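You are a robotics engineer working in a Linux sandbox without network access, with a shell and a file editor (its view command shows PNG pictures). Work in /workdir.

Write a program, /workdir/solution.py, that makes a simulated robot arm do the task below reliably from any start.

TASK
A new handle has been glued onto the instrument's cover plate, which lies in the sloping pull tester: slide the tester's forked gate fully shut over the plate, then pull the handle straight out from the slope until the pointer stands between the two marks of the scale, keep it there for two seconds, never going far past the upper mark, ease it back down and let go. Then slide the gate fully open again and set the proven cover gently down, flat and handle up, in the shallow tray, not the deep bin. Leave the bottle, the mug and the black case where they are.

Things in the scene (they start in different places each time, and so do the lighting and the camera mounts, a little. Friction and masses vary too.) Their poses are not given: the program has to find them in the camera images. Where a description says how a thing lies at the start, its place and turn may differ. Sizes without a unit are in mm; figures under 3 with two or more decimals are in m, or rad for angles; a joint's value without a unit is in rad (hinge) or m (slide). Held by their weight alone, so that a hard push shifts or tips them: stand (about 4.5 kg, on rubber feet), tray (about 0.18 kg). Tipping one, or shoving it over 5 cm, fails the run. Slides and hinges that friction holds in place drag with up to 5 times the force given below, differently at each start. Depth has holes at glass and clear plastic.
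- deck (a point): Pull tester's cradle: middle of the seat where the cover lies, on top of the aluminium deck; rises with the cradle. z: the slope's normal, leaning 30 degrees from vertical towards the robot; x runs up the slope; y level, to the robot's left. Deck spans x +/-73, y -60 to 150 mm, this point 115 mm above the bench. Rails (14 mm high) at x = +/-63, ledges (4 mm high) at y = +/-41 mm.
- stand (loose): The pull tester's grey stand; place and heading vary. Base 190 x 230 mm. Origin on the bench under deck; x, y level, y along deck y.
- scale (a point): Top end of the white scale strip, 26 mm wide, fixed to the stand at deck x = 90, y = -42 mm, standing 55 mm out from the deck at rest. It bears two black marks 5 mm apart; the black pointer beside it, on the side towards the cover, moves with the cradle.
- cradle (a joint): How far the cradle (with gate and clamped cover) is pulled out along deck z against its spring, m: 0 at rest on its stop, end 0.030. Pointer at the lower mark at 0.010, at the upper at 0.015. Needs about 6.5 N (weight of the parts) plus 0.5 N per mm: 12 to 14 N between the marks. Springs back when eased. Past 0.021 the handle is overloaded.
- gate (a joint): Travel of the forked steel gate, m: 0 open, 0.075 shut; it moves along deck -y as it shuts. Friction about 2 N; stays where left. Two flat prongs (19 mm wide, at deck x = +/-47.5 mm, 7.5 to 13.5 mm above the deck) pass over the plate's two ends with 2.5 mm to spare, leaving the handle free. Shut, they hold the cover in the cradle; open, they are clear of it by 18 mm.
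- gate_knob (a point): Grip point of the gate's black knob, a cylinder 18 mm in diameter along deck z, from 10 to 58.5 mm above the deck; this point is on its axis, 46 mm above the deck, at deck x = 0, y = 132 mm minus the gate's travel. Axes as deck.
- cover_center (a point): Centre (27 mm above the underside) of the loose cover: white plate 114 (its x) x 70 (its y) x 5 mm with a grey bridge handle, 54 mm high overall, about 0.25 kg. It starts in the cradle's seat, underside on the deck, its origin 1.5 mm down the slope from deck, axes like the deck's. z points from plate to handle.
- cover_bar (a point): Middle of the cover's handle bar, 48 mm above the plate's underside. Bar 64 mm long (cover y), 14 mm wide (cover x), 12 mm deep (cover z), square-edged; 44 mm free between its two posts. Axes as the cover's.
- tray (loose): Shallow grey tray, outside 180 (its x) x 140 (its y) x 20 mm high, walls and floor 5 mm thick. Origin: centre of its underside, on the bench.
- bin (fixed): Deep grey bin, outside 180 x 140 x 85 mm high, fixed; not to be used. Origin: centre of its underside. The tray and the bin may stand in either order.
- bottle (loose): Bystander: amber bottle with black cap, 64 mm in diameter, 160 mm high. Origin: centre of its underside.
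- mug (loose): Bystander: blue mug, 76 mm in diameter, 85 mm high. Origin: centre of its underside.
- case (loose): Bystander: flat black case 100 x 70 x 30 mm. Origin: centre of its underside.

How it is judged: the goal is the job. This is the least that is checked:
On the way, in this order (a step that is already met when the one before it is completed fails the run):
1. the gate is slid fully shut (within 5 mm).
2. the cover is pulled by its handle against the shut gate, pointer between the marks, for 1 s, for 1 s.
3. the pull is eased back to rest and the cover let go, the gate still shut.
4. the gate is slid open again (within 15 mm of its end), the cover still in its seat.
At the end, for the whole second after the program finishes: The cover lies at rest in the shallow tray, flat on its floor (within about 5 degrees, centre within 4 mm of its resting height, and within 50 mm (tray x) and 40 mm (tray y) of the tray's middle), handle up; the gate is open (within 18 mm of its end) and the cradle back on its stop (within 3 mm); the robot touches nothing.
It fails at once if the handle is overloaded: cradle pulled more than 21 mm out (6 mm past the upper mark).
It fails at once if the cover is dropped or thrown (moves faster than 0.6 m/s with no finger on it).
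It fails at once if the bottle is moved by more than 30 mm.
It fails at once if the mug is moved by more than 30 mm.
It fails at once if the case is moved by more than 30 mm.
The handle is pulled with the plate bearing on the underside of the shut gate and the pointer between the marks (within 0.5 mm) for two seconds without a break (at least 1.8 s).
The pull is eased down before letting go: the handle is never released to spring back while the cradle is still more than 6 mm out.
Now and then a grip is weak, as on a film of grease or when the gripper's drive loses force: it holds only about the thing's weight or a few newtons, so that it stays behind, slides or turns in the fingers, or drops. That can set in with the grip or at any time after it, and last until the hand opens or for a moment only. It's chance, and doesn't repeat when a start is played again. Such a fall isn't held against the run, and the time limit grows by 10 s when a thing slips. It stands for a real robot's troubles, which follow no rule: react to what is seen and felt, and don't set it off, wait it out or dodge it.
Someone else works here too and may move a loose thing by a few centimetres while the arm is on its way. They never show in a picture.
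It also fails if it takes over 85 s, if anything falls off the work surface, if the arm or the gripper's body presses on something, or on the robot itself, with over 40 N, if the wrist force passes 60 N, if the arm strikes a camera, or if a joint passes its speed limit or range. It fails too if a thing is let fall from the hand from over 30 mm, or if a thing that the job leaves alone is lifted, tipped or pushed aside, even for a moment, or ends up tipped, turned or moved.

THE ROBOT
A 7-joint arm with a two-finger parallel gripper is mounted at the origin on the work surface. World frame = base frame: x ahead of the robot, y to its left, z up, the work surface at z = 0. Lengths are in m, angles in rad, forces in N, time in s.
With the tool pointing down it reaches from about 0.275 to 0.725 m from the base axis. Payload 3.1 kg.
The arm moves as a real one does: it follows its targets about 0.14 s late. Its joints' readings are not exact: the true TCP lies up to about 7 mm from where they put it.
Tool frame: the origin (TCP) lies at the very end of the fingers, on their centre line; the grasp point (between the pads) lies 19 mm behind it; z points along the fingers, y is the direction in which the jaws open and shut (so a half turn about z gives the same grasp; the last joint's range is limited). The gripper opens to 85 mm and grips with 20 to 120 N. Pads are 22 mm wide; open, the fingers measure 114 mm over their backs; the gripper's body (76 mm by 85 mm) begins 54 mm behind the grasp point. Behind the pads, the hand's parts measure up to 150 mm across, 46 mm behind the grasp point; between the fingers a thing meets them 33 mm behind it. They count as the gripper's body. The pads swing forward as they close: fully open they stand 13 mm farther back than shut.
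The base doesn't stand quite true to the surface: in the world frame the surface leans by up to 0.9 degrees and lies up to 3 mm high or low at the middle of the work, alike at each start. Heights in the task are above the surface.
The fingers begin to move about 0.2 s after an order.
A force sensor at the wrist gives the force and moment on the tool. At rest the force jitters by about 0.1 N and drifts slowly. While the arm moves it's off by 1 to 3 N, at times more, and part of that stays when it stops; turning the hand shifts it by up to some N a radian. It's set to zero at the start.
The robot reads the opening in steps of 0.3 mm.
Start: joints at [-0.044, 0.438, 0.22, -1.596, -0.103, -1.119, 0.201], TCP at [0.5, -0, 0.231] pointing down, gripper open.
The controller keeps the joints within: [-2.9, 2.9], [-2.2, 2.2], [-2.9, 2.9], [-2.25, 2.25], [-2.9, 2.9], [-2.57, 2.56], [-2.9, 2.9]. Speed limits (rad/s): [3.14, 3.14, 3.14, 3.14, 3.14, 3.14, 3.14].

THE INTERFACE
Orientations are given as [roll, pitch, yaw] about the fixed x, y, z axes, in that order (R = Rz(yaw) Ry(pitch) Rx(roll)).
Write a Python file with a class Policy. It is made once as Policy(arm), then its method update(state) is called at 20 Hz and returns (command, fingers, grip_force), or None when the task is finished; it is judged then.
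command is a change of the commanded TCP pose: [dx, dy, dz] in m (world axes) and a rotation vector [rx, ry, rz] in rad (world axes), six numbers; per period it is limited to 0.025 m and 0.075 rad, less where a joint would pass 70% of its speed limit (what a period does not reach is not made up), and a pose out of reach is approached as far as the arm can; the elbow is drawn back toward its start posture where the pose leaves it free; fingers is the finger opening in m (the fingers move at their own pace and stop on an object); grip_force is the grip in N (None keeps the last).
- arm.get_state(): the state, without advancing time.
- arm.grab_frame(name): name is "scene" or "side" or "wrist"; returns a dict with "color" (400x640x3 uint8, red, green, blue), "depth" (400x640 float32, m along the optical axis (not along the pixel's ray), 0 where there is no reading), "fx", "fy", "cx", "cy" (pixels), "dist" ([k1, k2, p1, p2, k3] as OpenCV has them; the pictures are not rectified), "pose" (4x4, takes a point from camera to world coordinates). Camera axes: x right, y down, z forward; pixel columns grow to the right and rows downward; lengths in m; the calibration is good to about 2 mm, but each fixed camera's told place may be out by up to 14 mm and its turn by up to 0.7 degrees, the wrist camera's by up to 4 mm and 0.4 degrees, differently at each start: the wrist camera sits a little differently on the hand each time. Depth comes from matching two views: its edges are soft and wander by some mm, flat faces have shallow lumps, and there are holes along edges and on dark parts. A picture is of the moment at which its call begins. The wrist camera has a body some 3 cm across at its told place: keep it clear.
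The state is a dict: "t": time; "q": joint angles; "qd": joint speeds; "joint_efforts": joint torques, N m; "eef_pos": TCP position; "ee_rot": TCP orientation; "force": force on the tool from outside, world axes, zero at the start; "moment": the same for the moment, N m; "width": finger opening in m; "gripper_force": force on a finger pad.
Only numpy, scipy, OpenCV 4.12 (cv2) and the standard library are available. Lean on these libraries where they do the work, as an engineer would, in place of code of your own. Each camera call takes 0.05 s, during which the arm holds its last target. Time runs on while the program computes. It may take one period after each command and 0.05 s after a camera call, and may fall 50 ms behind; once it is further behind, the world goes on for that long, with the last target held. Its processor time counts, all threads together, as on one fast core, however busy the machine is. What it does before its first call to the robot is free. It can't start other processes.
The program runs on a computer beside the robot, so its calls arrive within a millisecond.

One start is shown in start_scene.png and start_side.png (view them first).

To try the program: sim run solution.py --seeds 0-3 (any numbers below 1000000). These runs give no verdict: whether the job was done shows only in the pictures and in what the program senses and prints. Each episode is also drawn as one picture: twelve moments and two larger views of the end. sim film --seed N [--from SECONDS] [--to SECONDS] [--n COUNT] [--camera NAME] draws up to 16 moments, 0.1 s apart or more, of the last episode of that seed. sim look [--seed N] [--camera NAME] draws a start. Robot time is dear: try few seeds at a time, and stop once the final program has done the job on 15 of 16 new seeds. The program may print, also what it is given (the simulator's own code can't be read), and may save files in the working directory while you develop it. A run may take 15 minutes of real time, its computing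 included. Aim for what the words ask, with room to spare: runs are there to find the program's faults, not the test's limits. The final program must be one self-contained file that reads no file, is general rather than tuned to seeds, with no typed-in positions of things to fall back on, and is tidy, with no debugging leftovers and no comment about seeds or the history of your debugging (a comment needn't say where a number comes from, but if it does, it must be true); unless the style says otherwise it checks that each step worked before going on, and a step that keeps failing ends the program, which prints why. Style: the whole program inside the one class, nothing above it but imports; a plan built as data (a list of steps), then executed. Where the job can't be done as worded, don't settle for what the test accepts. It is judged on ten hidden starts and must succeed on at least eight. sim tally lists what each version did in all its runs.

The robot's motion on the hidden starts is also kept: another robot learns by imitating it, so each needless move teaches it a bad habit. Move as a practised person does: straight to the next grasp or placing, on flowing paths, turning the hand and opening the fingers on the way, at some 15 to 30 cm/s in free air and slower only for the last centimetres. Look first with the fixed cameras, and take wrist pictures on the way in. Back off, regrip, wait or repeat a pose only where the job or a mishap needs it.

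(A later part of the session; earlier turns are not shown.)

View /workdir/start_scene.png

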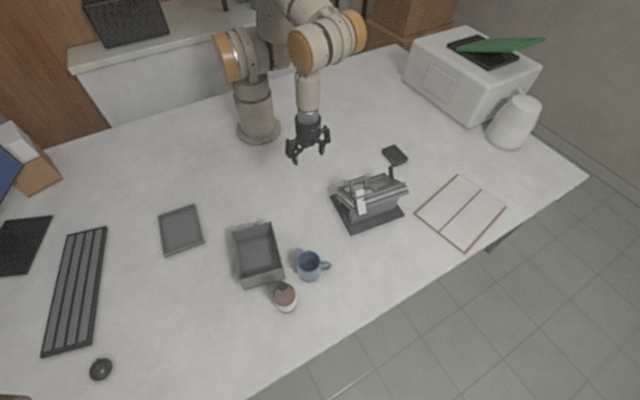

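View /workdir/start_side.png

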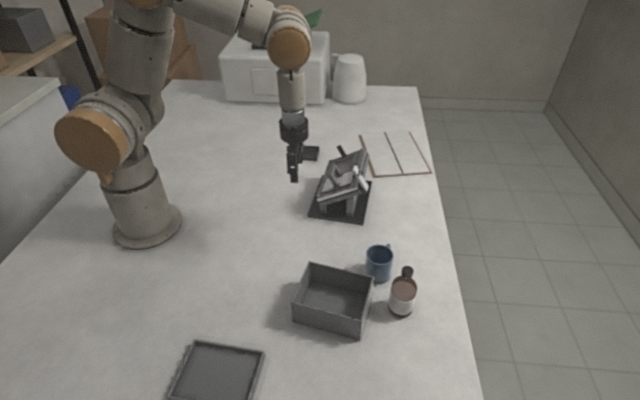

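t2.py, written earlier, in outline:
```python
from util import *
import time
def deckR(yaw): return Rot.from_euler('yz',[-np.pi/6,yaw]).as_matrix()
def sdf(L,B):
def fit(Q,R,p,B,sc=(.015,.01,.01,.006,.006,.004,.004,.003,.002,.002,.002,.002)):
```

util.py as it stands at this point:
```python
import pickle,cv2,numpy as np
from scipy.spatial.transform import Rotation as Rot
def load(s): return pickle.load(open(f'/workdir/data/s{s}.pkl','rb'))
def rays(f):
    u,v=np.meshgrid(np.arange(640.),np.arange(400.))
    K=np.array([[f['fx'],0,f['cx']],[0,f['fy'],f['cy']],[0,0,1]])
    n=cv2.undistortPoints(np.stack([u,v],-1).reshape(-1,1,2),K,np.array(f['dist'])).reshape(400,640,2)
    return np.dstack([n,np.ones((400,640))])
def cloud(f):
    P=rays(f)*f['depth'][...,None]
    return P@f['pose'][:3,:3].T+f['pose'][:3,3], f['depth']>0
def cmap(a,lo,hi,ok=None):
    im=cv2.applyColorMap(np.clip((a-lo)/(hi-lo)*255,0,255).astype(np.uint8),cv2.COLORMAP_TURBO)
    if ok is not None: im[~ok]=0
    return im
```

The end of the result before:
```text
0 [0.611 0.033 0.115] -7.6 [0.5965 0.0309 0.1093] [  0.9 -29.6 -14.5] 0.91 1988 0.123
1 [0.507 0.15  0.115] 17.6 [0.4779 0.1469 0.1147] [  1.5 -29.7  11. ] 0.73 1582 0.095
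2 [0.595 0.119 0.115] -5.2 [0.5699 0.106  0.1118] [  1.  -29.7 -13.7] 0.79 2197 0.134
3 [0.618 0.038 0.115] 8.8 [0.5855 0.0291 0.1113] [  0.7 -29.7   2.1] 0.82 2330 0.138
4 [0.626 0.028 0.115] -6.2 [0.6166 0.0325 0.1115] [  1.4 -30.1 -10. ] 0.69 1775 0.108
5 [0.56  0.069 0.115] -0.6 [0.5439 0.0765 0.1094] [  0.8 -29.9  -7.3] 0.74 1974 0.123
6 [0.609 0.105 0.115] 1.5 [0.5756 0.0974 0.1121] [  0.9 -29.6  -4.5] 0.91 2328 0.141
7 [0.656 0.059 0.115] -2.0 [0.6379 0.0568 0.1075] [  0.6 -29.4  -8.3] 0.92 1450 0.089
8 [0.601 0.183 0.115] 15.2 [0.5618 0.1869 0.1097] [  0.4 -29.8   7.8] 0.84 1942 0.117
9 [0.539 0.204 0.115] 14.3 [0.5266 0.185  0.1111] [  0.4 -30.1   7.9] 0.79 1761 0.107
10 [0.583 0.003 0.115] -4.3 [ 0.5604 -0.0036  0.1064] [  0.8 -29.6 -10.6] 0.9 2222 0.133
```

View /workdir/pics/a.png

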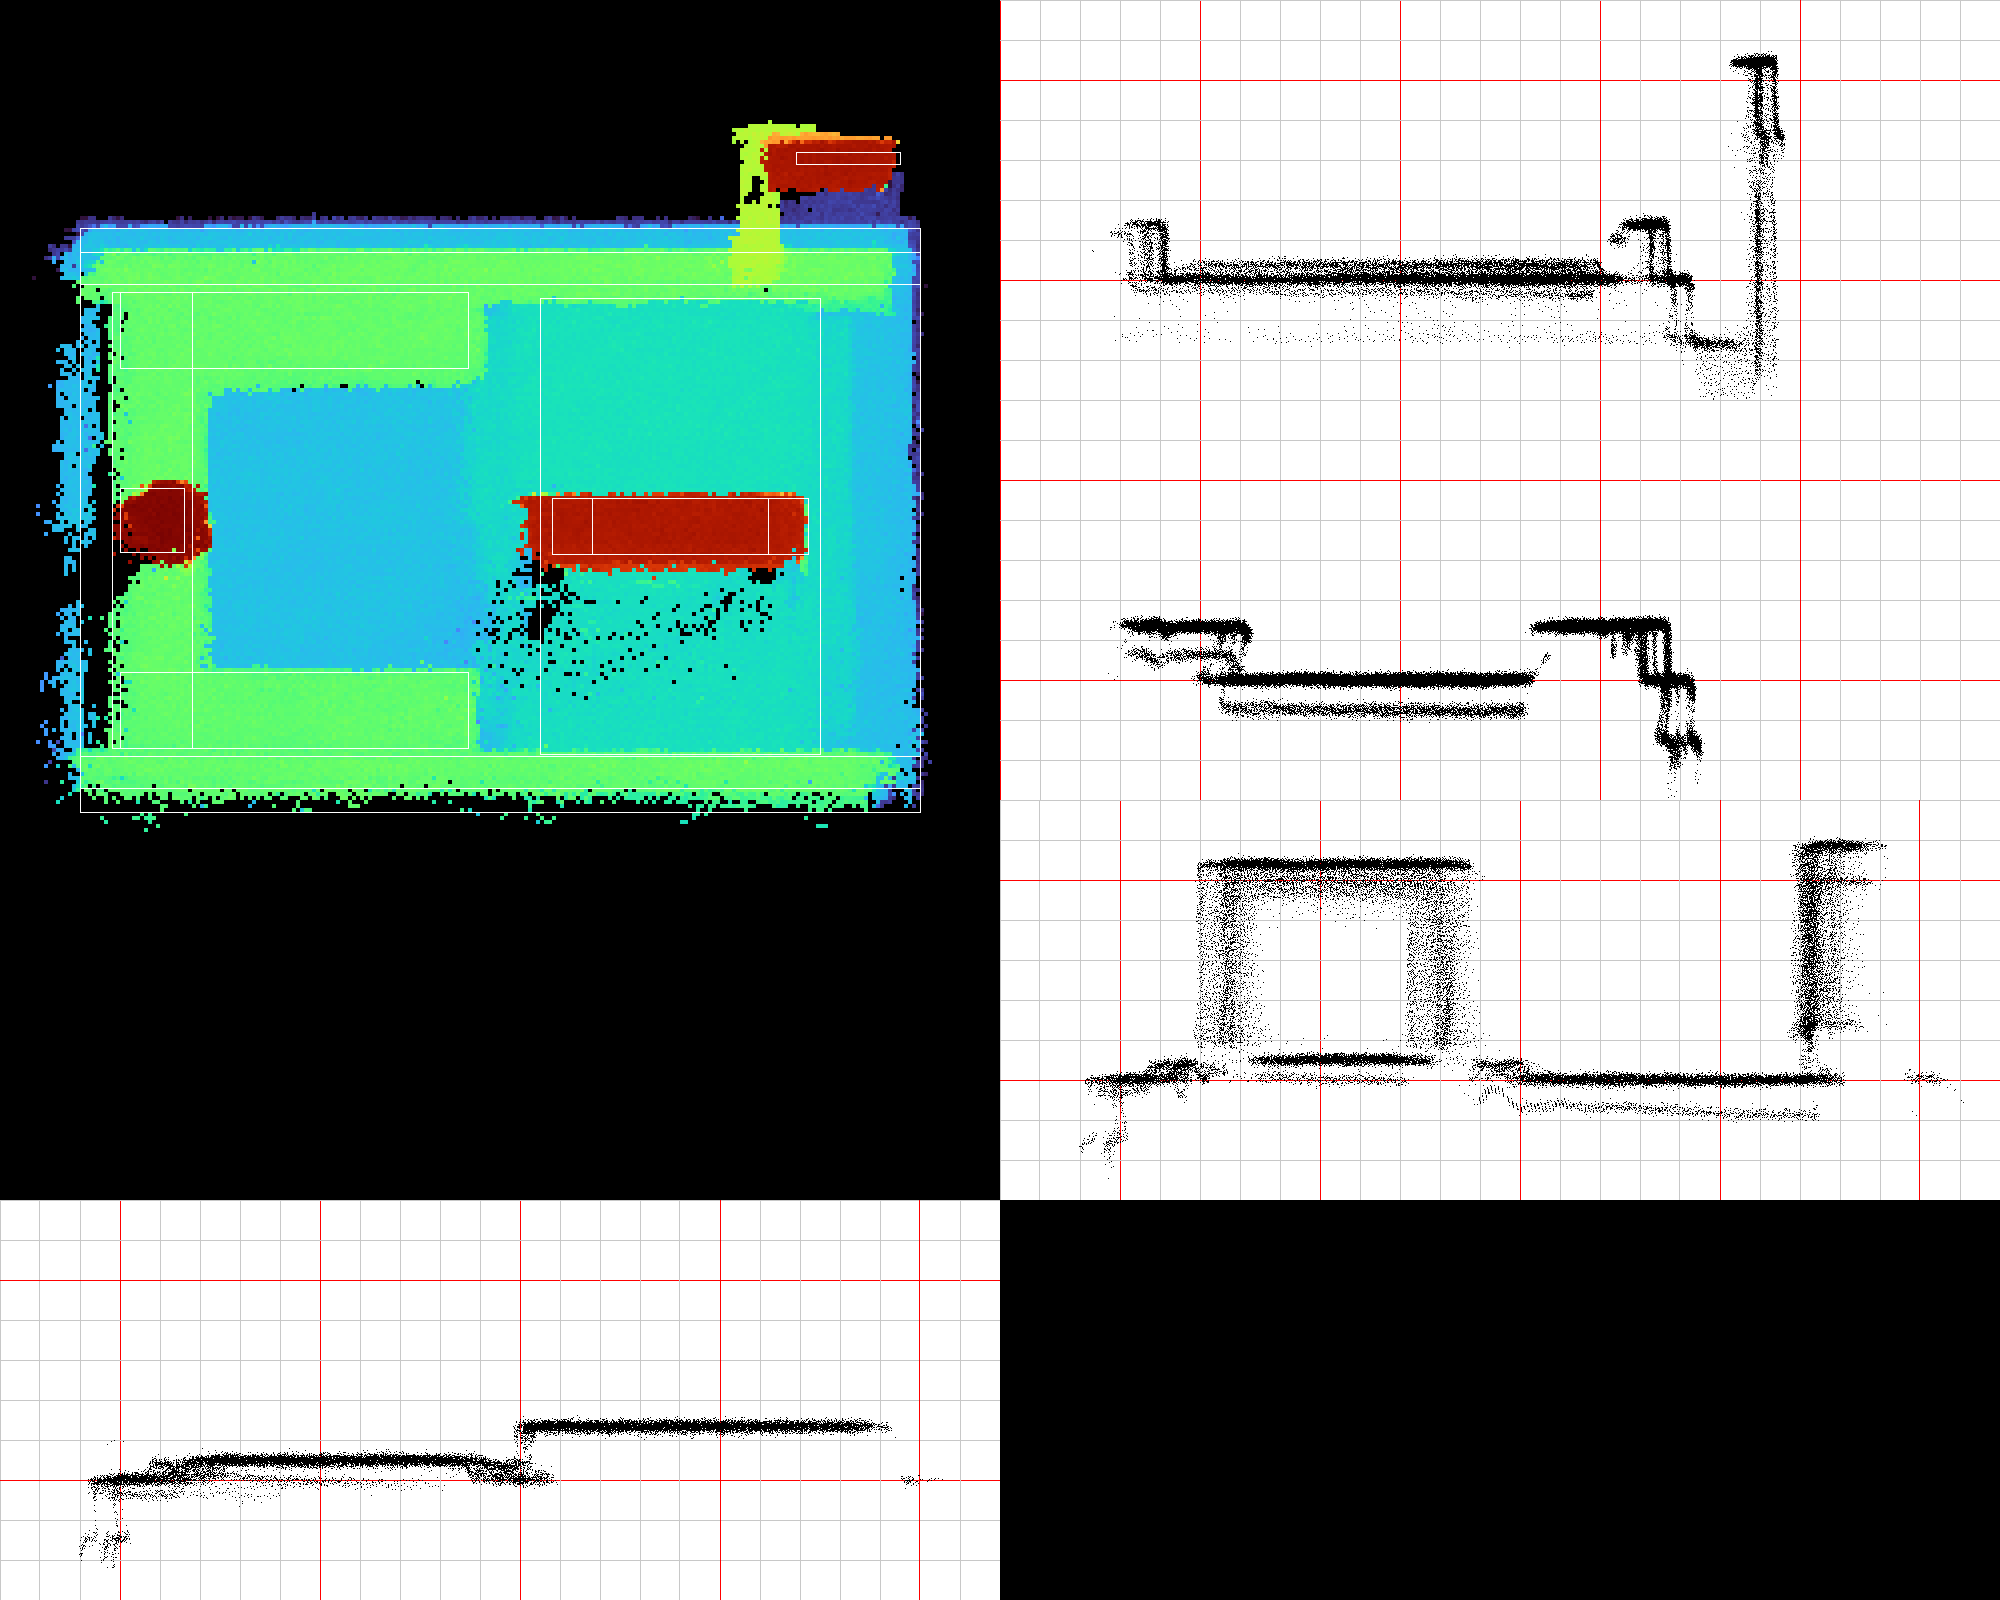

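```bash
cd /workdir; cat > t3.py <<'E'
from t2 import *
out=[]
for s in (0,3,4,5,8,9):
    d=load(s);f=d['wrist'];st=d['st']
    P,ok=good(f);R=Rot.from_euler('xyz',st['ee_rot']).as_matrix();L=(P[ok]-st['eef_pos'])@R
    L=L[(L[:,2]<0.005)&(L[:,2]>-.07)&(abs(L[:,1])<.07)&(abs(L[:,0])<.03)]
    sec=[]
    for a,b,m in((1,2,L[:,0]<1),(1,0,L[:,2]>-.035)):
        S=np.full((400,700,3),255,np.uint8);o=30 if b==2 else 200
        for g in range(-100,100,10):
            c=(200,200,200) if g else (0,0,255);cv2.line(S,(350+g*5,0),(350+g*5,400),c);cv2.line(S,(0,o-g*5),(700,o-g*5),c)
        u=(350+L[m,a]*5000).astype(int);v=(o-L[m,b]*5000).astype(int);k=(u>=0)&(u<700)&(v>=0)&(v<400);S[v[k],u[k]]=0;sec.append(S if b==2 else S[100:300])
    out.append(np.vstack(sec))
cv2.imwrite('pics/a.png',np.vstack([np.hstack(out[:3]),np.hstack(out[3:])]))
cv2.imwrite('pics/b.png',np.hstack([cv2.resize(load(s)['wrist']['color'][y:y+130,x:x+130,::-1],None,fx=5,fy=5,interpolation=cv2.INTER_CUBIC) for s,x,y in((5,230,20),(10,370,0),(2,210,0))]))
E
python3 t3.py
```

View /workdir/pics/a.png

View /workdir/pics/b.png

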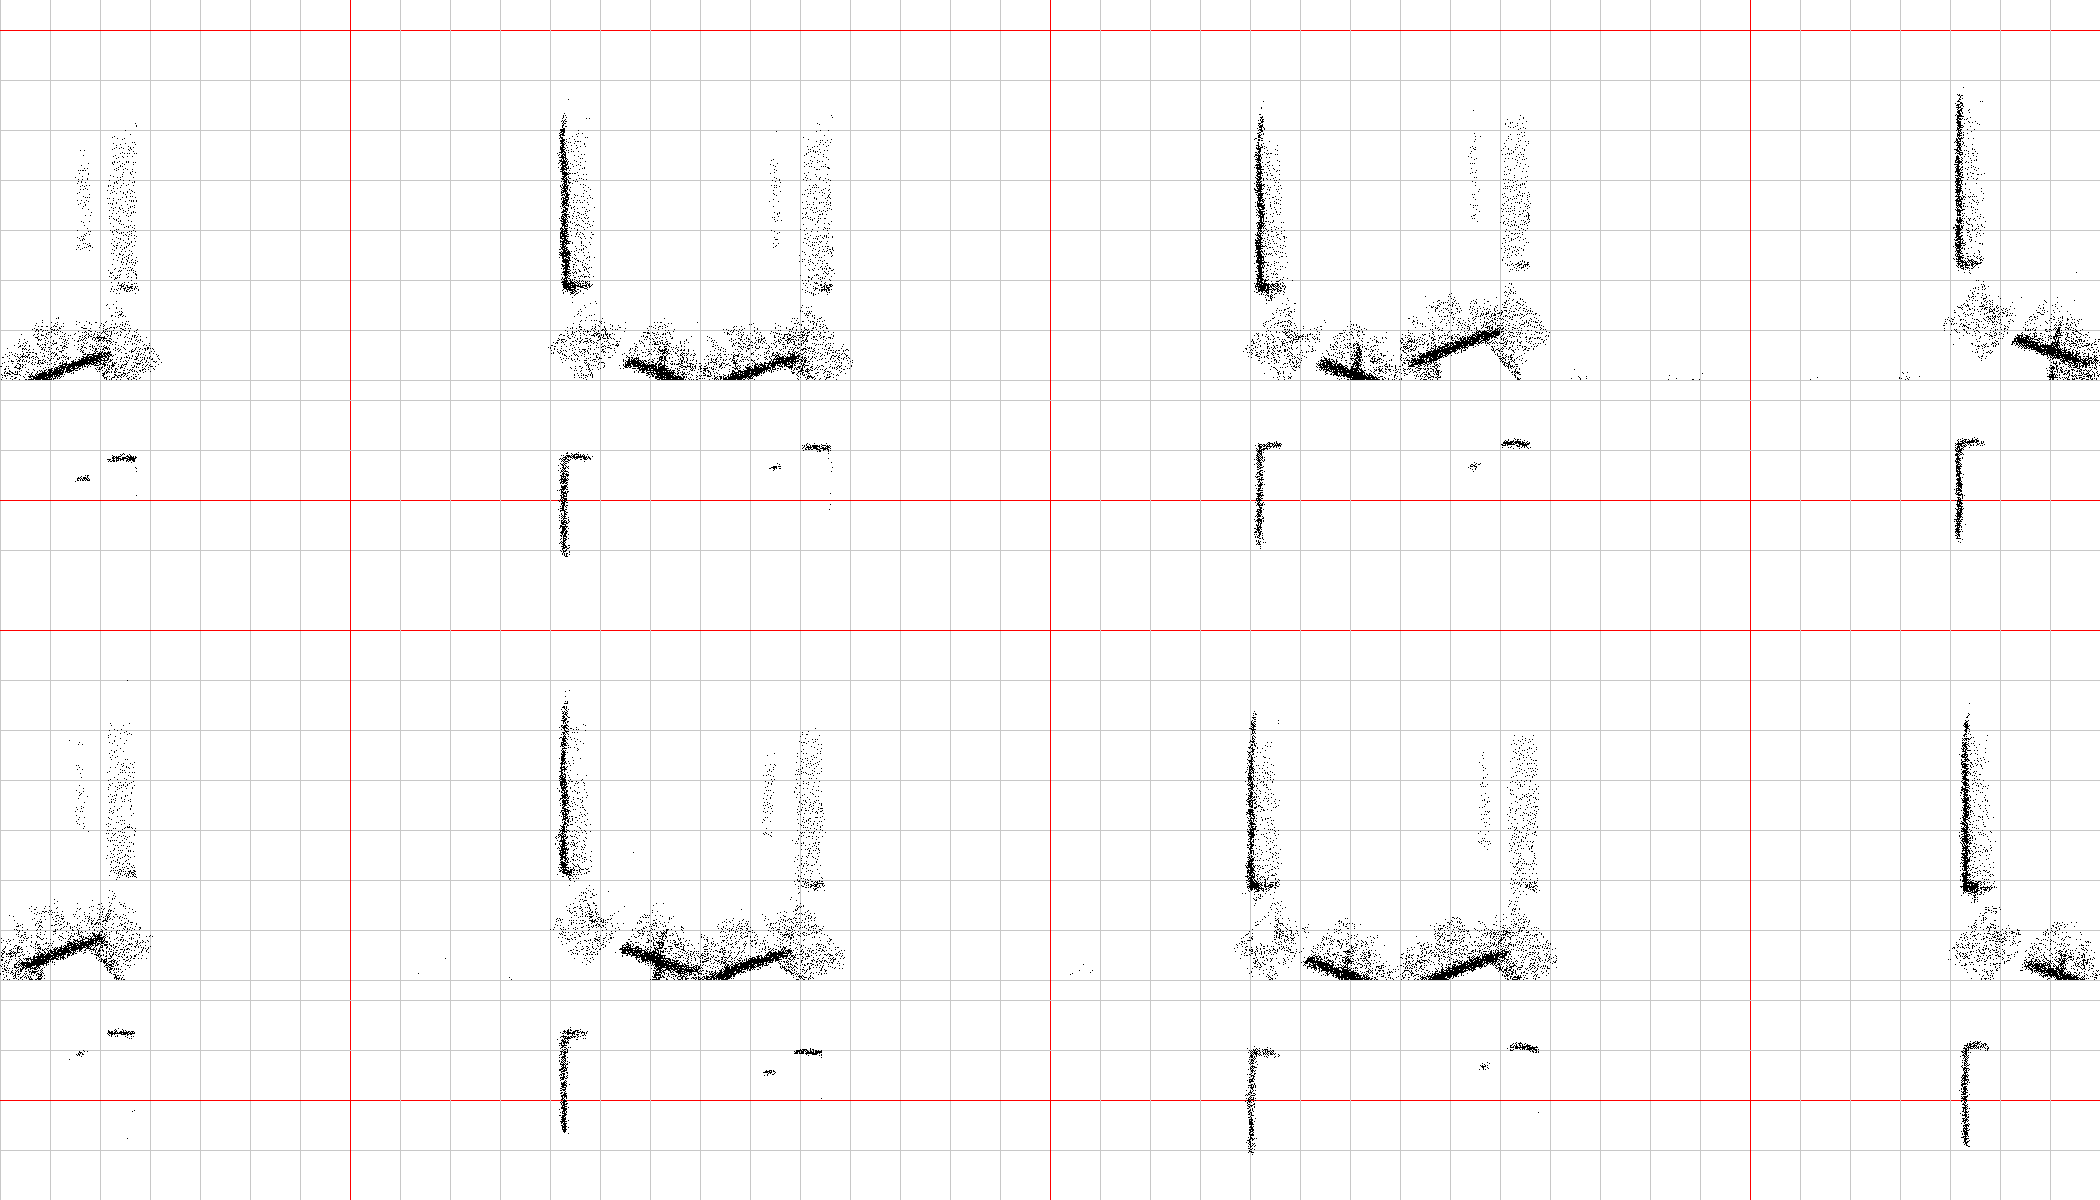

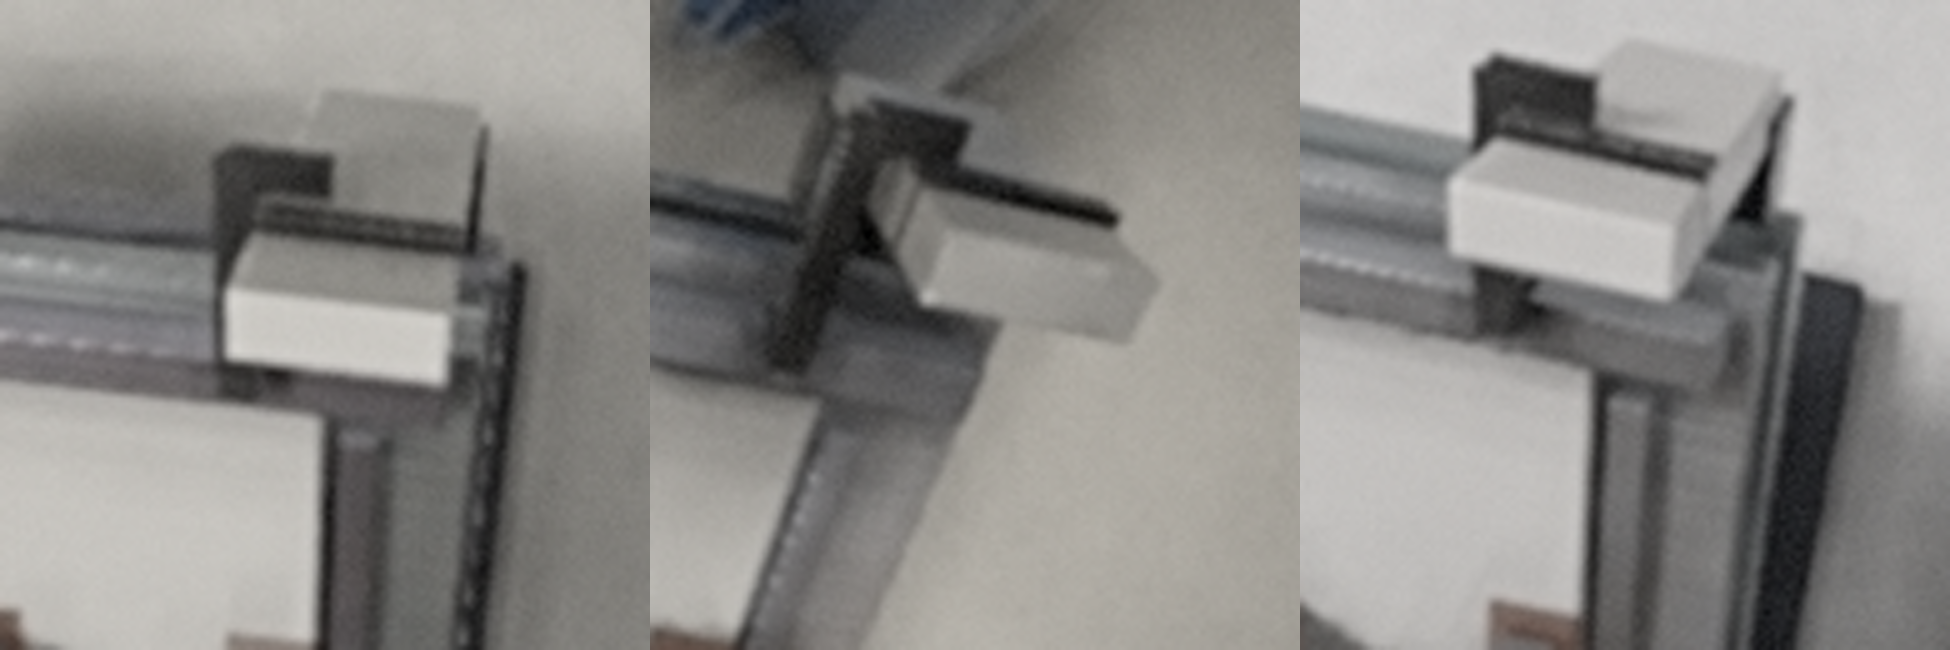

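```bash
cd /workdir; cat > solution.py <<'E'
import cv2
import numpy as np
from scipy.interpolate import BSpline
from scipy.spatial.transform import Rotation


class Policy:
    """Proof-tests the cover's handle in the pull tester, then lays the cover in the tray.

    Every step is a generator that yields once per control period and returns None when its
    check has passed, or else the reason why not. Poses are (rotation matrix, position) pairs.
    """

    PERIOD = 0.05
    ATTEMPTS = 4
    GRIP = 70.0
    OPENING = 0.048
    PAD_DEPTH = 0.019
    GRIP_HEIGHT = 0.046
    KNOB_Y, KNOB_WIDTH, BAR_WIDTH = 0.132, 0.018, 0.014
    GATE_TRAVEL, GATE_PLAY, PRONG_TIP = 0.075, 0.0025, 0.053
    LOWER_MARK, UPPER_MARK, HOLD_TIME = 0.010, 0.015, 2.2
    SEAT = np.array([-0.0015, 0.0, 0.0])
    TRAY_FLOOR = 0.005
    # Tool axes in the deck's or cover's frame: jaws across the bar, camera on the -y side.
    HAND = np.array([[0.0, -1.0, 0.0], [-1.0, 0.0, 0.0], [0.0, 0.0, -1.0]])
    # Shapes, as boxes (x0, x1, y0, y1, z0, z1) in mm.
    CRADLE = [(-73, 73, -60, 150, -10, 0), (59, 67, -52, 148, 0, 14), (-67, -59, -52, 148, 0, 14),
              (-50, 50, 38, 44, 0, 4), (-50, 50, -44, -38, 0, 4)]
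    GATE = [(38, 57, 53, 142, 7.5, 13.5), (-57, -38, 53, 142, 7.5, 13.5),
            (-38, 38, 122, 142, 7.5, 13.5), (-8, 8, 124, 140, 13.5, 58.5)]
    SCALE = [(85, 95, -55, -29, -20, 55)]
    COVER = [(-57, 57, -35, 35, 0, 5), (-7, 7, -32, 32, 42, 54),
             (-7, 7, 22, 32, 5, 42), (-7, 7, -32, -22, 5, 42)]

    def __init__(self, arm):
        self.arm = arm
        self.plan = [
            ("find the tester and the tray", self.survey, ()),
            ("shut the gate", self.slide_gate, (self.GATE_TRAVEL,)),
            ("pull the handle, hold it and ease it back", self.proof_pull, ()),
            ("open the gate", self.slide_gate, (0.0,)),
            ("lay the cover in the tray", self.deliver_cover, ()),
        ]
        self.rng = np.random.default_rng(0)
        self.rays = {}
        self.mount_error = np.zeros(3)
        self.state = self.target = self.sent = None
        self.fingers = 0.085
        self.deck = self.tray = self.bench = self.obstacles = self.cover = None
        self.travel = self.lift = 0.0
        self.seen_at = 0.0
        self.job = self.execute()

    # ---------------------------------------------------------------- execution

    def update(self, state):
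        self.state = state
        if self.sent is None:
            self.sent = self.target = self.tool()
        if next(self.job, "finished") == "finished":
            return None
        shift = self.limit(self.target[1] - self.sent[1], 0.0245)
        turn = self.limit(self.rotvec(self.target[0] @ self.sent[0].T), 0.074)
        self.sent = (self.matrix(turn) @ self.sent[0], self.sent[1] + shift)
        return np.r_[shift, turn], self.fingers, self.GRIP

    def execute(self):
        for name, step, args in self.plan:
            for _ in range(self.ATTEMPTS):
                fault = yield from step(*args)
                if fault is None:
                    break
                print(f"{self.now():.1f} s, {name}: {fault}")
            else:
                print(f"Stopped: could not {name} in {self.ATTEMPTS} attempts ({fault}).")
                return
        print("Done: handle proven, gate open, cover in the tray.")

    # ---------------------------------------------------------------- steps

    def survey(self):
        """Locate the tester and the tray from the fixed cameras, then refine from the wrist."""
        views = [self.levelled(*self.cloud(name)) for name in ("scene", "side")]
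        points, normals = (np.vstack(part) for part in zip(*views))
        frame = self.grab("wrist")
        self.calibrate_mount(frame)
        close = self.unproject("wrist", frame)
        self.bench = self.bench_plane(close[0])
        self.deck = self.find_tester(points, normals)
        self.tray = self.find_tray(points)
        self.obstacles = points[(points[:, 2] > 0.03) & (points[:, 2] < 0.19)]
        if self.deck is None or self.tray is None or not self.track_tester(close):
            yield
            return "the tester or the tray is not to be seen"

    def slide_gate(self, goal):
        """Grip the knob, slide the gate to the stop at the given travel and let go."""
        fault = yield from self.take_hold(lambda: (0.0, self.KNOB_Y - self.travel), self.KNOB_WIDTH)
        if fault:
            return fault
        start, stroke = self.target, goal - self.travel
        ahead = -self.deck[0][:, 1] * np.sign(stroke)
        end = (start[0], start[1] + ahead * abs(stroke))
        yield from self.move(lambda: [end], speed=0.12, creep=0.02, yielding=[0, 2],
                             stop=lambda: self.empty() or self.load() @ ahead < -22)
        yield from self.wait(0.15)
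        self.fingers = self.OPENING
        self.travel += np.sign(stroke) * (self.state["eef_pos"] - start[1]) @ ahead
        yield
        seen = self.track_tester()
        yield from self.release()
        if not seen or abs(self.travel - goal) > 0.003:
            return f"the gate stands at {self.travel * 1000:.0f} mm"

    def proof_pull(self):
        """Pull the handle until the pointer is between the marks, hold, ease down, let go."""
        fault = yield from self.take_hold(lambda: self.SEAT[:2], self.BAR_WIDTH)
        if fault:
            return fault
        rest, out = self.target, self.deck[0][:, 2]
        middle = (self.LOWER_MARK + self.UPPER_MARK) / 2
        top = (rest[0], rest[1] + out * (middle + self.GATE_PLAY))
        yield from self.move(lambda: [top], speed=0.025, creep=0.01, yielding=[0, 1],
                             stop=lambda: self.empty() or self.load() @ out < -25)
        fault = yield from self.hold_between_marks(rest[1], out)
        if self.lift > 0.001 and not self.empty():
            seated = (rest[0], self.target[1] - out * (self.lift + self.GATE_PLAY))
            yield from self.move(lambda: [seated], speed=0.025, creep=0.01,
                                 stop=lambda: self.load() @ out > 4)
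            yield from self.wait(0.1)
            self.track_tester()
        yield from self.release()
        if fault is None and self.lift > 0.002:
            return "the cradle did not return to its stop"
        return fault

    def hold_between_marks(self, rest, out):
        """Trim the pull by the cradle's measured lift and time the unbroken hold."""
        middle = (self.LOWER_MARK + self.UPPER_MARK) / 2
        since, deadline = None, self.now() + 3 * self.HOLD_TIME
        while self.now() < deadline:
            seen = self.track_tester()
            pulled = (self.state["eef_pos"] - rest) @ out
            if self.empty() or pulled - self.GATE_PLAY - self.lift > 0.005:
                return "the handle slipped in the fingers"
            if not (seen and self.LOWER_MARK + 0.0005 < self.lift < self.UPPER_MARK - 0.0005):
                since = None
            elif since is None:
                since = self.now()
            elif self.now() - since >= self.HOLD_TIME:
                return None
            error = middle - self.lift - ((self.target[1] - self.state["eef_pos"]) @ out)
            if seen and abs(error) > 0.001:
                self.target = (self.target[0], self.target[1] + out * np.clip(0.4 * error, -0.001, 0.001))
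            yield
        return "the pointer would not stay between the marks"

    def deliver_cover(self):
        """Lift the cover out of its seat, carry it to the tray and set it down."""
        fault = yield from self.take_hold(lambda: self.SEAT[:2], self.BAR_WIDTH)
        if fault:
            return fault
        start, out = self.target, self.deck[0][:, 2]
        height = self.clearance(start[1], self.tray[1]) + self.GRIP_HEIGHT - self.PAD_DEPTH

        def route():
            axes, place = self.tray
            if axes[:, 0] @ start[0][:, 1] > 0:
                axes = axes @ np.diag([-1.0, -1.0, 1.0])
            rotation, down = self.grasp((axes, place + axes[:, 2] * self.TRAY_FLOOR), (0.0, 0.0))
            up = axes[:, 2]
            vias = [start[1] + out * 0.03, start[1] + out * 0.09, down + up * (height + 0.02),
                    down + up * 0.05, down + up * 0.004]
            return [(rotation, via) for via in vias]

        yield from self.move(route, speed=0.28, creep=0.03, turn=(0.05, 0.07), look=self.track_tray,
                             stop=self.empty)
        if self.empty():
            return "the cover fell"
        yield from self.touch_down()
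        yield from self.release()
        above = (self.target[0], self.target[1] + self.tray[0][:, 2] * 0.06)
        yield from self.move(lambda: [above], speed=0.2)

    # ---------------------------------------------------------------- hand

    def take_hold(self, where, width):
        """Go to the knob or bar standing at where() on the deck and close the fingers on it."""
        self.fingers = self.OPENING
        here = self.local(self.deck, self.target[1])
        beside = abs(here[0]) < 0.01 and here[2] < self.GRIP_HEIGHT

        def route():
            rotation, goal = self.grasp(self.deck, where())
            rises = [0.0] if beside else [0.10, 0.04, 0.0]
            return [(rotation, goal + self.deck[0][:, 2] * rise) for rise in rises]

        self.tare()
        yield from self.move(route, speed=0.25, creep=0.05, turn=(0.0, 0.0 if beside else 0.045),
                             look=self.track_tester)
        return (yield from self.close_on(width))

    def close_on(self, width):
        self.fingers = 0.0
        yield from self.wait(0.2)
        self.tare()
        deadline, last = self.now() + 1.5, np.inf
        while self.now() < deadline:
            opening = self.state["width"]
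            if opening < width + 0.004 and last - opening < 0.0004:
                break
            last = opening
            self.target = (self.target[0], self.target[1] + self.give([self.target[0][:, 1]]))
            yield
        if abs(self.state["width"] - width) > 0.004:
            yield from self.release()
            return "the fingers did not close on it"

    def release(self):
        self.fingers = self.OPENING
        deadline = self.now() + 1.0
        while self.state["width"] < 0.028 and self.now() < deadline:
            yield

    def touch_down(self):
        yield from self.wait(0.1)
        self.tare()
        up = self.tray[0][:, 2]
        below = (self.target[0], self.target[1] - up * 0.012)
        yield from self.move(lambda: [below], speed=0.012, stop=lambda: self.load() @ up > 3)

    def grasp(self, pose, where):
        """Tool pose for gripping at (x, y) of the deck's or cover's frame."""
        return pose[0] @ self.HAND, pose[1] + pose[0] @ np.r_[where, self.GRIP_HEIGHT - self.PAD_DEPTH]

    def empty(self):
        return self.state["width"] < 0.008

    def tare(self):
        self.zero = np.array(self.state["force"])

    def load(self):
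        return self.state["force"] - self.zero

    def give(self, axes):
        """A small shift that relieves side loads along the given axes."""
        loads = np.array([self.load() @ axis for axis in axes])
        excess = loads - np.clip(loads, -3.0, 3.0)
        return np.clip(excess * 2e-5, -0.0005, 0.0005) @ np.array(axes)

    # ---------------------------------------------------------------- motion

    def move(self, route, speed, creep=None, turn=(0.0, 0.0), look=None, stop=None, yielding=()):
        """Follow one smooth curve, shaped by the poses of route(), to the last of them."""
        rotation, origin = self.target
        poses = route()
        final, controls = poses[-1][0], np.array([origin] + [pose[1] for pose in poses])
        degree = min(2, len(poses))
        knots = np.r_[[0.0] * degree, np.linspace(0, 1, len(controls) - degree + 1), [1.0] * degree]
        basis = BSpline.design_matrix(np.linspace(0, 1, 200), knots, degree).toarray()
        steps = np.maximum(np.linalg.norm(np.diff(basis @ controls, axis=0), axis=1), 1e-7)
        arc = np.r_[0.0, np.cumsum(steps)]
        share = np.clip((arc - turn[0]) / max(arc[-1] - sum(turn), 1e-6), 0, 1)
        share = 0.5 * share + 0.5 * share ** 2 * (3 - 2 * share)
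        angle = np.linalg.norm(self.rotvec(final @ rotation.T))
        pace = np.minimum(speed, 1.15 * steps / np.maximum(angle * np.diff(share), 1e-9))
        if creep:
            pace = np.minimum(pace, creep + 5.0 * (arc[-1] - arc[1:]))
        pace[[0, -1]] = np.minimum(pace[[0, -1]], np.sqrt(0.7 * steps[[0, -1]]))
        for order in (range(1, len(pace)), range(len(pace) - 2, -1, -1)):
            for i in order:
                pace[i] = min(pace[i], np.sqrt(pace[i - order.step] ** 2 + 2 * 0.7 * steps[i]))
        times = np.r_[0.0, np.cumsum(steps / pace)]
        began, relief = self.now(), np.zeros(3)
        while True:
            if look and self.now() - self.seen_at > 0.29:
                look()
            if stop and stop():
                return False
            poses = route()
            change = np.array([origin] + [pose[1] for pose in poses]) - controls
            controls += 0.4 * change
            final = self.matrix(0.4 * self.rotvec(poses[-1][0] @ final.T)) @ final
            if yielding:
                relief += self.give(self.deck[0].T[yielding])
            elapsed = self.now() - began + self.PERIOD
            place = np.array([np.interp(elapsed, times, column) for column in (basis @ controls).T])
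            turned = np.interp(elapsed, times, share) * self.rotvec(final @ rotation.T)
            self.target = (self.matrix(turned) @ rotation, place + relief)
            yield
            if elapsed >= times[-1] and np.abs(change[-1]).max() < 0.001:
                return True

    def wait(self, seconds):
        end = self.now() + seconds - 1e-6
        while self.now() < end:
            yield

    def clearance(self, start, end):
        """Height that clears whatever stands near the way between two places."""
        points = self.obstacles[np.abs(self.local(self.deck, self.obstacles)[:, 1] - 0.045) > 0.15]
        line = (end - start)[:2]
        along = np.clip((points[:, :2] - start[:2]) @ line / (line @ line), 0, 1)
        near = np.linalg.norm(points[:, :2] - start[:2] - along[:, None] * line, axis=1) < 0.12
        return np.max(points[near, 2], initial=0.05) + 0.03

    # ---------------------------------------------------------------- cameras

    def grab(self, name):
        frame = self.arm.grab_frame(name)
        frame["tool"] = self.tool()
        self.state = self.arm.get_state()
        self.seen_at = self.now()
        return frame

    def cloud(self, name):
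        return self.unproject(name, self.grab(name))

    def unproject(self, name, frame):
        """World points and normals of a depth picture, without the smear along its edges."""
        stride = 2 if name == "wrist" else 1
        if name not in self.rays:
            grid = np.mgrid[0:400:stride, 0:640:stride][::-1].transpose(1, 2, 0).astype(np.float32)
            lens = np.array([[frame["fx"], 0, frame["cx"]], [0, frame["fy"], frame["cy"]], [0, 0, 1]])
            flat = cv2.undistortPoints(grid.reshape(-1, 1, 2), lens, np.asarray(frame["dist"]))
            self.rays[name] = np.dstack([flat.reshape(grid.shape), np.ones(grid.shape[:2], np.float32)])
        depth = frame["depth"][::stride, ::stride]
        grid = self.rays[name] * depth[..., None]
        valid = cv2.erode((depth > 0).astype(np.uint8), cv2.getStructuringElement(cv2.MORPH_CROSS, (3, 3)))
        valid[[0, -1]] = valid[:, [0, -1]] = 0
        at, row, grid = np.flatnonzero(valid), depth.shape[1], grid.reshape(-1, 3)
        points = grid.take(at, 0)
        normals = np.cross(grid.take(at + row, 0) - grid.take(at - row, 0),
                           grid.take(at + 1, 0) - grid.take(at - 1, 0))
        normals /= np.sqrt(np.einsum("ij,ij->i", normals, normals))[:, None]
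        facing = np.einsum("ij,ij->i", points, normals) ** 2 > 0.04 * np.einsum("ij,ij->i", points, points)
        rotation, origin = frame["pose"][:3, :3], frame["pose"][:3, 3]
        if name == "wrist":
            origin = origin - frame["tool"][0] @ self.mount_error
        return points[facing] @ rotation.T + origin, normals[facing] @ rotation.T

    def calibrate_mount(self, frame):
        """Find the wrist camera's offset from where it sees the open finger pads."""
        self.mount_error = np.zeros(3)
        points, normals = self.unproject("wrist", frame)
        points, normals = self.local(frame["tool"], points), normals @ frame["tool"][0]
        half = self.state["width"] / 2
        pads = (np.abs(np.abs(points[:, 1]) - half - 0.003) < 0.009) & (np.abs(points[:, 0]) < 0.018)
        middle = pads & (np.abs(points[:, 2] + 0.032) < 0.011)
        edge, face = points[middle & (normals[:, 0] > 0.8)], points[middle & (normals[:, 1] < -0.8)]
        if min(len(edge), len(face)) > 10:
            self.mount_error[:2] = np.median(edge[:, 0]) - 0.011, np.median(face[:, 1]) - half

    def bench_plane(self, points):
        """Coefficients (a, b, c) of the bench, z = a x + b y + c."""
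        points = points[(np.abs(points[:, 2]) < 0.03) & self.in_reach(points)][::10]
        terms = np.c_[points[:, :2], np.ones(len(points))]
        plane = np.array([0.0, 0.0, np.median(points[:, 2])])
        for band in (0.01, 0.005, 0.003):
            flat = np.abs(points[:, 2] - terms @ plane) < band
            plane = np.linalg.lstsq(terms[flat], points[flat, 2], rcond=None)[0]
        return plane

    def levelled(self, points, normals):
        """The points within reach, with z measured from the bench."""
        keep = self.in_reach(points) & (points[:, 2] > -0.03)
        points, plane = points[keep], self.bench_plane(points)
        points[:, 2] -= points[:, :2] @ plane[:2] + plane[2]
        return points, normals[keep]

    @staticmethod
    def in_reach(points):
        return (points[:, 0] > 0.17) & (points[:, 0] ** 2 + points[:, 1] ** 2 < 0.85 ** 2)

    # ---------------------------------------------------------------- tester

    def find_tester(self, points, normals):
        """Rough deck pose: the largest patch at the deck's height, fitted with the model."""
        high = (points[:, 2] > 0.1) & (points[:, 2] < 0.19)
        cells = tuple(((points[high, :2] + (0, 0.85)) / 0.005).astype(int).T)
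        image = np.zeros((171, 341), np.uint8)
        image[cells] = 1
        count, labels, stats, _ = cv2.connectedComponentsWithStats(cv2.dilate(image, None))
        if count < 2:
            return None
        patch = labels[cells] == 1 + stats[1:, cv2.CC_STAT_AREA].argmax()
        middle = np.r_[np.median(points[high][patch, :2], axis=0), 0.115]
        near = (np.linalg.norm(points - middle, axis=1) < 0.16) & (points[:, 2] > 0.07)
        fits = []
        for heading in (-0.5, 0.0, 0.5):
            axes = Rotation.from_euler("yz", [-np.pi / 6, heading]).as_matrix()
            guess = (axes, middle - axes @ (0.02, 0.035, 0.0))
            fits.append(self.fit(points[near], normals[near], self.tester_faces(), guess, 0.03, 0.005))
        return max(fits, key=lambda fit: fit[1])[0]

    def tester_faces(self):
        parts = ((self.CRADLE, (0, 0, 0)), (self.GATE, (0, -self.travel, 0)), (self.COVER, self.SEAT),
                 (self.SCALE, (0, 0, -self.lift)))
        return tuple(np.vstack(item) for item in zip(*(self.faces(*part) for part in parts)))

    def track_tester(self, view=None):
        """Update the deck's pose, the gate's travel and the cradle's lift from a wrist picture."""
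        hand = self.tool()
        points, normals = view or self.cloud("wrist")
        near = np.abs(self.local(self.deck, points) - (0.01, 0.045, 0.02)) < (0.13, 0.15, 0.065)
        near = near[:, 0] & near[:, 1] & near[:, 2]
        points, normals = points[near], normals[near]
        free = ~self.on_hand(hand, points)
        points, normals = points[free], normals[free]
        if len(points) < 500:
            return False
        pose, score = self.fit(points, normals, self.tester_faces(), self.deck, 0.02, 0.0015)
        if score < 0.6:
            return False
        self.deck = pose
        x, y, z = self.local(pose, points).T
        upward = normals @ pose[0][:, 2] > 0.9
        lanes = upward & (np.abs(np.abs(x) - 0.0475) < 0.006)
        prongs = y[lanes & (np.abs(z - 0.0135) < 0.002)]
        if len(prongs) > 30:
            tip = np.sort(prongs)[4] - 0.0015
            if np.count_nonzero(lanes & (z < 0.007) & (np.abs(y - tip + 0.006) < 0.006)) > 10:
                self.travel = self.PRONG_TIP - tip
        top = z[upward & (np.abs(x - 0.09) < 0.004) & (np.abs(y + 0.042) < 0.01) & (z > 0.03)]
        if len(top) > 10:
            self.lift = 0.055 - np.median(top)
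        return True

    def on_hand(self, hand, points):
        x, y, z = self.local(hand, points).T
        return (z < -0.045) | ((z < 0.004) & (np.abs(x) < 0.016) & (np.abs(y) > self.state["width"] / 2 - 0.004))

    @staticmethod
    def faces(boxes, shift=(0, 0, 0)):
        """Low corners, high corners and normals of the boxes' tops and sides."""
        lows, highs, normals = [], [], []
        for box in np.array(boxes) / 1000:
            for axis, side in ((0, 0), (0, 1), (1, 0), (1, 1), (2, 1)):
                low, high = box[::2].copy(), box[1::2].copy()
                low[axis] = high[axis] = box[2 * axis + side]
                lows.append(low + shift)
                highs.append(high + shift)
                normals.append(np.eye(3)[axis] * (2 * side - 1))
        return np.array(lows), np.array(highs), np.array(normals)

    def fit(self, points, normals, faces, pose, coarse, fine):
        """Robust ICP of a box model; returns its pose and the share of points that lie on it."""
        lows, highs, outward = (item.astype(np.float32) for item in faces)
        rotation, origin = pose
        upward = normals @ rotation[:, 2] > 0.8
        picks = np.concatenate([self.rng.permutation(np.flatnonzero(kind))[:300] for kind in (upward, ~upward)])
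        points, normals = points[picks], normals[picks]
        for scale in np.geomspace(coarse, fine, 12):
            local = self.local((rotation, origin), points).astype(np.float32)
            cost = (1 - (normals @ rotation).astype(np.float32) @ outward.T) * np.float32((2 * scale + 0.002) ** 2)
            for axis in range(3):
                column = local[:, axis, None]
                cost += (column - np.minimum(np.maximum(column, lows[:, axis]), highs[:, axis])) ** 2
            face = cost.argmin(axis=1)
            offset = local - np.clip(local, lows[face], highs[face])
            distance = np.linalg.norm(offset, axis=1)
            direction = offset / np.maximum(distance, 1e-9)[:, None]
            weight = 1 / (1 + (distance / scale) ** 2) ** 2
            jacobian = np.c_[direction, np.cross(local, direction)]
            damping = np.diag([0.3] * 3 + [0.003] * 3)
            step = np.linalg.solve(jacobian.T @ (jacobian * weight[:, None]) + damping,
                                   jacobian.T @ (weight * distance))
            origin, rotation = origin + rotation @ step[:3], rotation @ self.matrix(step[3:])
        return (rotation, origin), np.mean(distance < 1.5 * fine)

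    # ---------------------------------------------------------------- tray

    def find_tray(self, points, guess=None):
        """Match the tray's low rim in a height map, everywhere or around an earlier find."""
        if guess is None:
            cell, corner, size = 0.005, np.array([0.15, -0.85]), (140, 340)
            headings = np.radians(np.arange(-90, 90, 6))
        else:
            cell, corner, size = 0.003, guess[1][:2] - 0.195, (130, 130)
            headings = np.arctan2(guess[0][1, 0], guess[0][0, 0]) + np.radians(np.arange(-16, 17, 2))
        cells = np.floor((points[:, :2] - corner) / cell).astype(int)
        inside = (cells[:, 0] >= 0) & (cells[:, 0] < size[0]) & (cells[:, 1] >= 0) & (cells[:, 1] < size[1])
        heights = np.full(size, -1.0, np.float32)
        np.maximum.at(heights.ravel(), np.ravel_multi_index(cells[inside].T, size), points[inside, 2].astype(np.float32))
        tall = cv2.dilate((heights > 0.032).astype(np.uint8), None, iterations=2) > 0
        rim = np.clip((heights - 0.009) / 0.007, -0.3, 1)
        rim[(heights == -1) | tall] = 0
        reach = int(0.13 / cell)
        u, v = np.mgrid[-reach:reach + 1, -reach:reach + 1] * cell
        best = (-np.inf,)
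        for heading in headings:
            c, s = np.cos(heading), np.sin(heading)
            gap = np.maximum(np.abs(c * u + s * v) - 0.0875, np.abs(c * v - s * u) - 0.0675)
            wall = np.exp(-(gap / 0.005) ** 2)
            around = (gap < -0.01) | ((gap > 0.01) & (gap < 0.02))
            template = (wall / wall.sum() - around / around.sum()).astype(np.float32)
            _, score, _, spot = cv2.minMaxLoc(cv2.matchTemplate(rim, template, cv2.TM_CCORR))
            best = max(best, (score, heading, spot[::-1]))
        score, heading, spot = best
        self.tray_score = score
        if score < 0.25:
            return None
        centre = corner + (np.array(spot) + reach + 0.5) * cell
        tilt = self.matrix((self.bench[1], -self.bench[0], 0))
        return tilt @ self.matrix((0, 0, heading)), np.r_[centre, self.bench @ np.r_[centre, 1]]

    def track_tray(self):
        if np.linalg.norm((self.state["eef_pos"] - self.tray[1])[:2]) > 0.2:
            return
        hand = self.tool()
        points = self.cloud("wrist")[0]
        points = points[self.local(hand, points)[:, 2] > 0.032]
        points[:, 2] -= points[:, :2] @ self.bench[:2] + self.bench[2]
        self.tray = self.find_tray(points, self.tray) or self.tray

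    # ---------------------------------------------------------------- helpers

    def now(self):
        return self.state["t"]

    def tool(self):
        return Rotation.from_euler("xyz", self.state["ee_rot"]).as_matrix(), np.array(self.state["eef_pos"])

    @staticmethod
    def local(pose, points):
        return (points - pose[1]) @ pose[0]

    @staticmethod
    def matrix(rotvec):
        return Rotation.from_rotvec(rotvec).as_matrix()

    @staticmethod
    def rotvec(matrix):
        return Rotation.from_matrix(matrix).as_rotvec()

    @staticmethod
    def limit(vector, length):
        return vector * min(1.0, length / max(np.linalg.norm(vector), 1e-12))
E
cat > off.py <<'E'
from util import *
import time,importlib,solution
class Arm:
    def __init__(s,d): s.d=d
    def grab_frame(s,n): return dict(s.d[n])
    def get_state(s): return s.d['st']
def mk(s):
    d=load(s);p=solution.Policy(Arm(d));p.state=d['st'];return p,d
def eul(R): return Rot.from_matrix(R).as_euler('xyz',degrees=True).round(1)
if __name__=='__main__':
  for s in range(11):
    p,d=mk(s);t=time.time()
    of=p.fit;log=[]
    def fit(*a):
        r=of(*a);log.append(r);return r
    p.fit=fit
    r=list(p.survey());t=time.time()-t
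    print(s,r,round(t,2),'mount',(p.mount_error*1e3).round(1),'coarse',[round(l[1],2) for l in log],max(log[:3],key=lambda l:l[1])[0][1].round(3),'deck',p.deck[1].round(4),eul(p.deck[0]),round(p.travel,4),round(p.lift,4),'tray',p.tray and (p.tray[1].round(3),eul(p.tray[0])[2]),round(p.tray_score,2))
    D=p.deck;e=[]
    for k in range(12):
        a=k*np.pi/6;p.deck=(Rot.from_rotvec([0,0,.1*(-1)**k]).as_matrix()@D[0],D[1]+[.035*np.cos(a),.035*np.sin(a),0]);p.travel=p.lift=0
        t=time.time();ok=p.track_tester();t=time.time()-t;e.append((round(np.linalg.norm(p.deck[1]-D[1])*1e3,1),round(log[-1][1],2)))
    print('   ',round(t,3),np.array(e).T.tolist())
E
OMP_NUM_THREADS=1 python3 off.py | sed 's/np.float64//g'
```

```text
0 [] 0.54 mount [-2.6  0.1  0. ] coarse [(0.91), (0.92), (0.62), (0.89)] [0.599 0.036 0.114] deck [0.5988 0.0302 0.1093] [  1.  -29.7 -14.6] 0.0008 0.0 tray (array([ 0.588, -0.272, -0.01 ]), (-18.0)) 0.86
    0.024 [[0.7, 1.4, 0.1, 0.4, 2.1, 1.4, 1.1, 0.3, 0.2, 0.4, 0.2, 0.4], [0.94, 0.92, 0.92, 0.92, 0.89, 0.91, 0.86, 0.86, 0.86, 0.84, 0.88, 0.91]]
1 [] 0.4 mount [-1.5 -4.   0. ] coarse [(0.93), (0.94), (0.95), (0.88)] [0.481 0.142 0.114] deck [0.4739 0.144  0.1118] [  1.  -29.7  12. ] 0.0 0.0006 tray (array([ 0.582, -0.068, -0.005]), (0.0)) 0.64
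    0.03 [[0.2, 0.2, 0.2, 0.3, 0.2, 0.3, 0.2, 0.3, 0.1, 0.1, 0.1, 0.1], [0.87, 0.88, 0.88, 0.89, 0.9, 0.89, 0.86, 0.88, 0.89, 0.86, 0.86, 0.88]]
2 [] 0.42 mount [-3.1 -0.8  0. ] coarse [(0.85), (0.86), (0.72), (0.92)] [0.575 0.119 0.112] deck [0.5689 0.1064 0.1092] [  0.5 -29.6 -12.6] 0.0007 0.0005 tray (array([ 0.473, -0.262, -0.007]), (-12.0)) 0.74
    0.024 [[0.2, 0.7, 0.2, 0.3, 0.2, 0.3, 0.3, 0.3, 0.3, 0.5, 0.2, 0.2], [0.94, 0.94, 0.95, 0.94, 0.94, 0.92, 0.95, 0.94, 0.92, 0.93, 0.93, 0.93]]
3 [] 0.41 mount [-0.3 -0.8  0. ] coarse [(0.93), (0.94), (0.93), (0.95)] [0.588 0.033 0.113] deck [0.5822 0.0327 0.1093] [  1.  -29.8   1.7] -0.0004 0.0 tray (array([ 0.473, -0.452, -0.012]), (0.0)) 0.94
    0.035 [[0.2, 0.4, 0.4, 0.1, 0.3, 0.4, 0.1, 0.3, 0.1, 0.2, 0.2, 0.3], [0.95, 0.93, 0.94, 0.94, 0.94, 0.95, 0.93, 0.95, 0.95, 0.94, 0.93, 0.93]]
4 [] 0.38 mount [ 0.3 -0.9  0. ] coarse [(0.94), (0.93), (0.92), (0.96)] [0.609 0.032 0.113] deck [0.6129 0.033  0.1041] [  0.5 -29.5 -12. ] 0.0006 0.0 tray (array([ 0.478, -0.227, -0.013]), (0.0)) 0.87
    0.023 [[0.1, 0.2, 0.3, 0.4, 0.7, 0.7, 0.6, 0.7, 0.2, 0.3, 0.1, 0.8], [0.94, 0.95, 0.94, 0.94, 0.94, 0.94, 0.95, 0.95, 0.96, 0.95, 0.96, 0.95]]
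5 [] 0.41 mount [2.4 0.1 0. ] coarse [(0.87), (0.84), (0.85), (0.82)] [0.54  0.079 0.115] deck [0.5368 0.0776 0.1066] [  0.7 -29.8  -7.1] 0.0036 0.0003 tray (array([ 0.473, -0.428, -0.013]), (-6.0)) 0.83
    0.024 [[0.8, 5.8, 2.4, 3.0, 6.0, 6.8, 0.6, 2.5, 0.5, 1.7, 1.1, 2.2], [0.84, 0.84, 0.84, 0.86, 0.84, 0.86, 0.82, 0.87, 0.85, 0.86, 0.85, 0.86]]
6 [] 0.38 mount [-0.4  0.1  0. ] coarse [(0.9), (0.86), (0.84), (0.92)] [0.583 0.105 0.115] deck [0.5758 0.0984 0.1118] [  0.9 -29.6  -4.2] 0.0017 0.0003 tray (array([ 0.402, -0.252, -0.006]), (12.0)) 0.75
    0.028 [[0.3, 0.3, 0.3, 0.3, 0.2, 0.2, 0.3, 0.3, 0.2, 0.5, 0.3, 0.8], [0.94, 0.95, 0.94, 0.93, 0.95, 0.92, 0.94, 0.94, 0.93, 0.94, 0.94, 0.93]]
7 [] 0.52 mount [-0.5 -2.   0. ] coarse [(0.94), (0.94), (0.93), (0.93)] [0.637 0.064 0.114] deck [0.6384 0.0543 0.1074] [  0.5 -29.5  -8.1] 0.0 0.0 tray (array([ 0.588, -0.112, -0.009]), (-6.0)) 0.71
    0.038 [[0.4, 0.3, 0.5, 0.2, 0.7, 0.2, 0.2, 0.1, 0.2, 0.2, 0.2, 0.4], [0.93, 0.92, 0.93, 0.95, 0.92, 0.93, 0.93, 0.93, 0.93, 0.94, 0.92, 0.93]]
8 [] 0.54 mount [-1.6 -2.4  0. ] coarse [(0.79), (0.76), (0.78), (0.83)] [0.577 0.181 0.118] deck [0.5621 0.1929 0.1097] [  0.6 -29.7   7.5] 0.0088 0.0004 tray (array([ 0.448, -0.442, -0.009]), (-6.0)) 0.74
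    0.038 [[0.5, 0.2, 0.2, 0.4, 0.3, 0.2, 0.3, 0.3, 0.2, 0.3, 0.2, 0.1], [0.83, 0.83, 0.85, 0.83, 0.82, 0.83, 0.84, 0.82, 0.85, 0.84, 0.85, 0.84]]
9 [] 0.52 mount [-0.4  0.4  0. ] coarse [(0.91), (0.9), (0.88), (0.82)] [0.517 0.2   0.115] deck [0.525  0.1955 0.1109] [  0.6 -30.1   7.3] 0.0118 0.0006 tray (array([ 0.507, -0.457, -0.01 ]), (-18.0)) 0.89
    0.034 [[0.1, 0.2, 0.2, 0.2, 0.1, 0.2, 0.2, 0.1, 0.1, 9.7, 7.6, 0.2], [0.78, 0.8, 0.84, 0.78, 0.8, 0.82, 0.8, 0.82, 0.8, 0.78, 0.75, 0.82]]
10 [] 0.51 mount [-2.5 -3.5  0. ] coarse [(0.87), (0.88), (0.87), (0.92)] [0.568 0.004 0.116] deck [ 0.563  -0.0061  0.1061] [  0.9 -29.7 -10.6] 0.0018 0.0008 tray (array([ 0.412, -0.167, -0.01 ]), (-6.0)) 0.81
    0.035 [[0.1, 0.2, 0.7, 1.0, 0.9, 0.5, 2.3, 0.2, 1.9, 0.3, 0.8, 0.2], [0.92, 0.93, 0.92, 0.94, 0.93, 0.93, 0.91, 0.91, 0.93, 0.92, 0.94, 0.9]]
```

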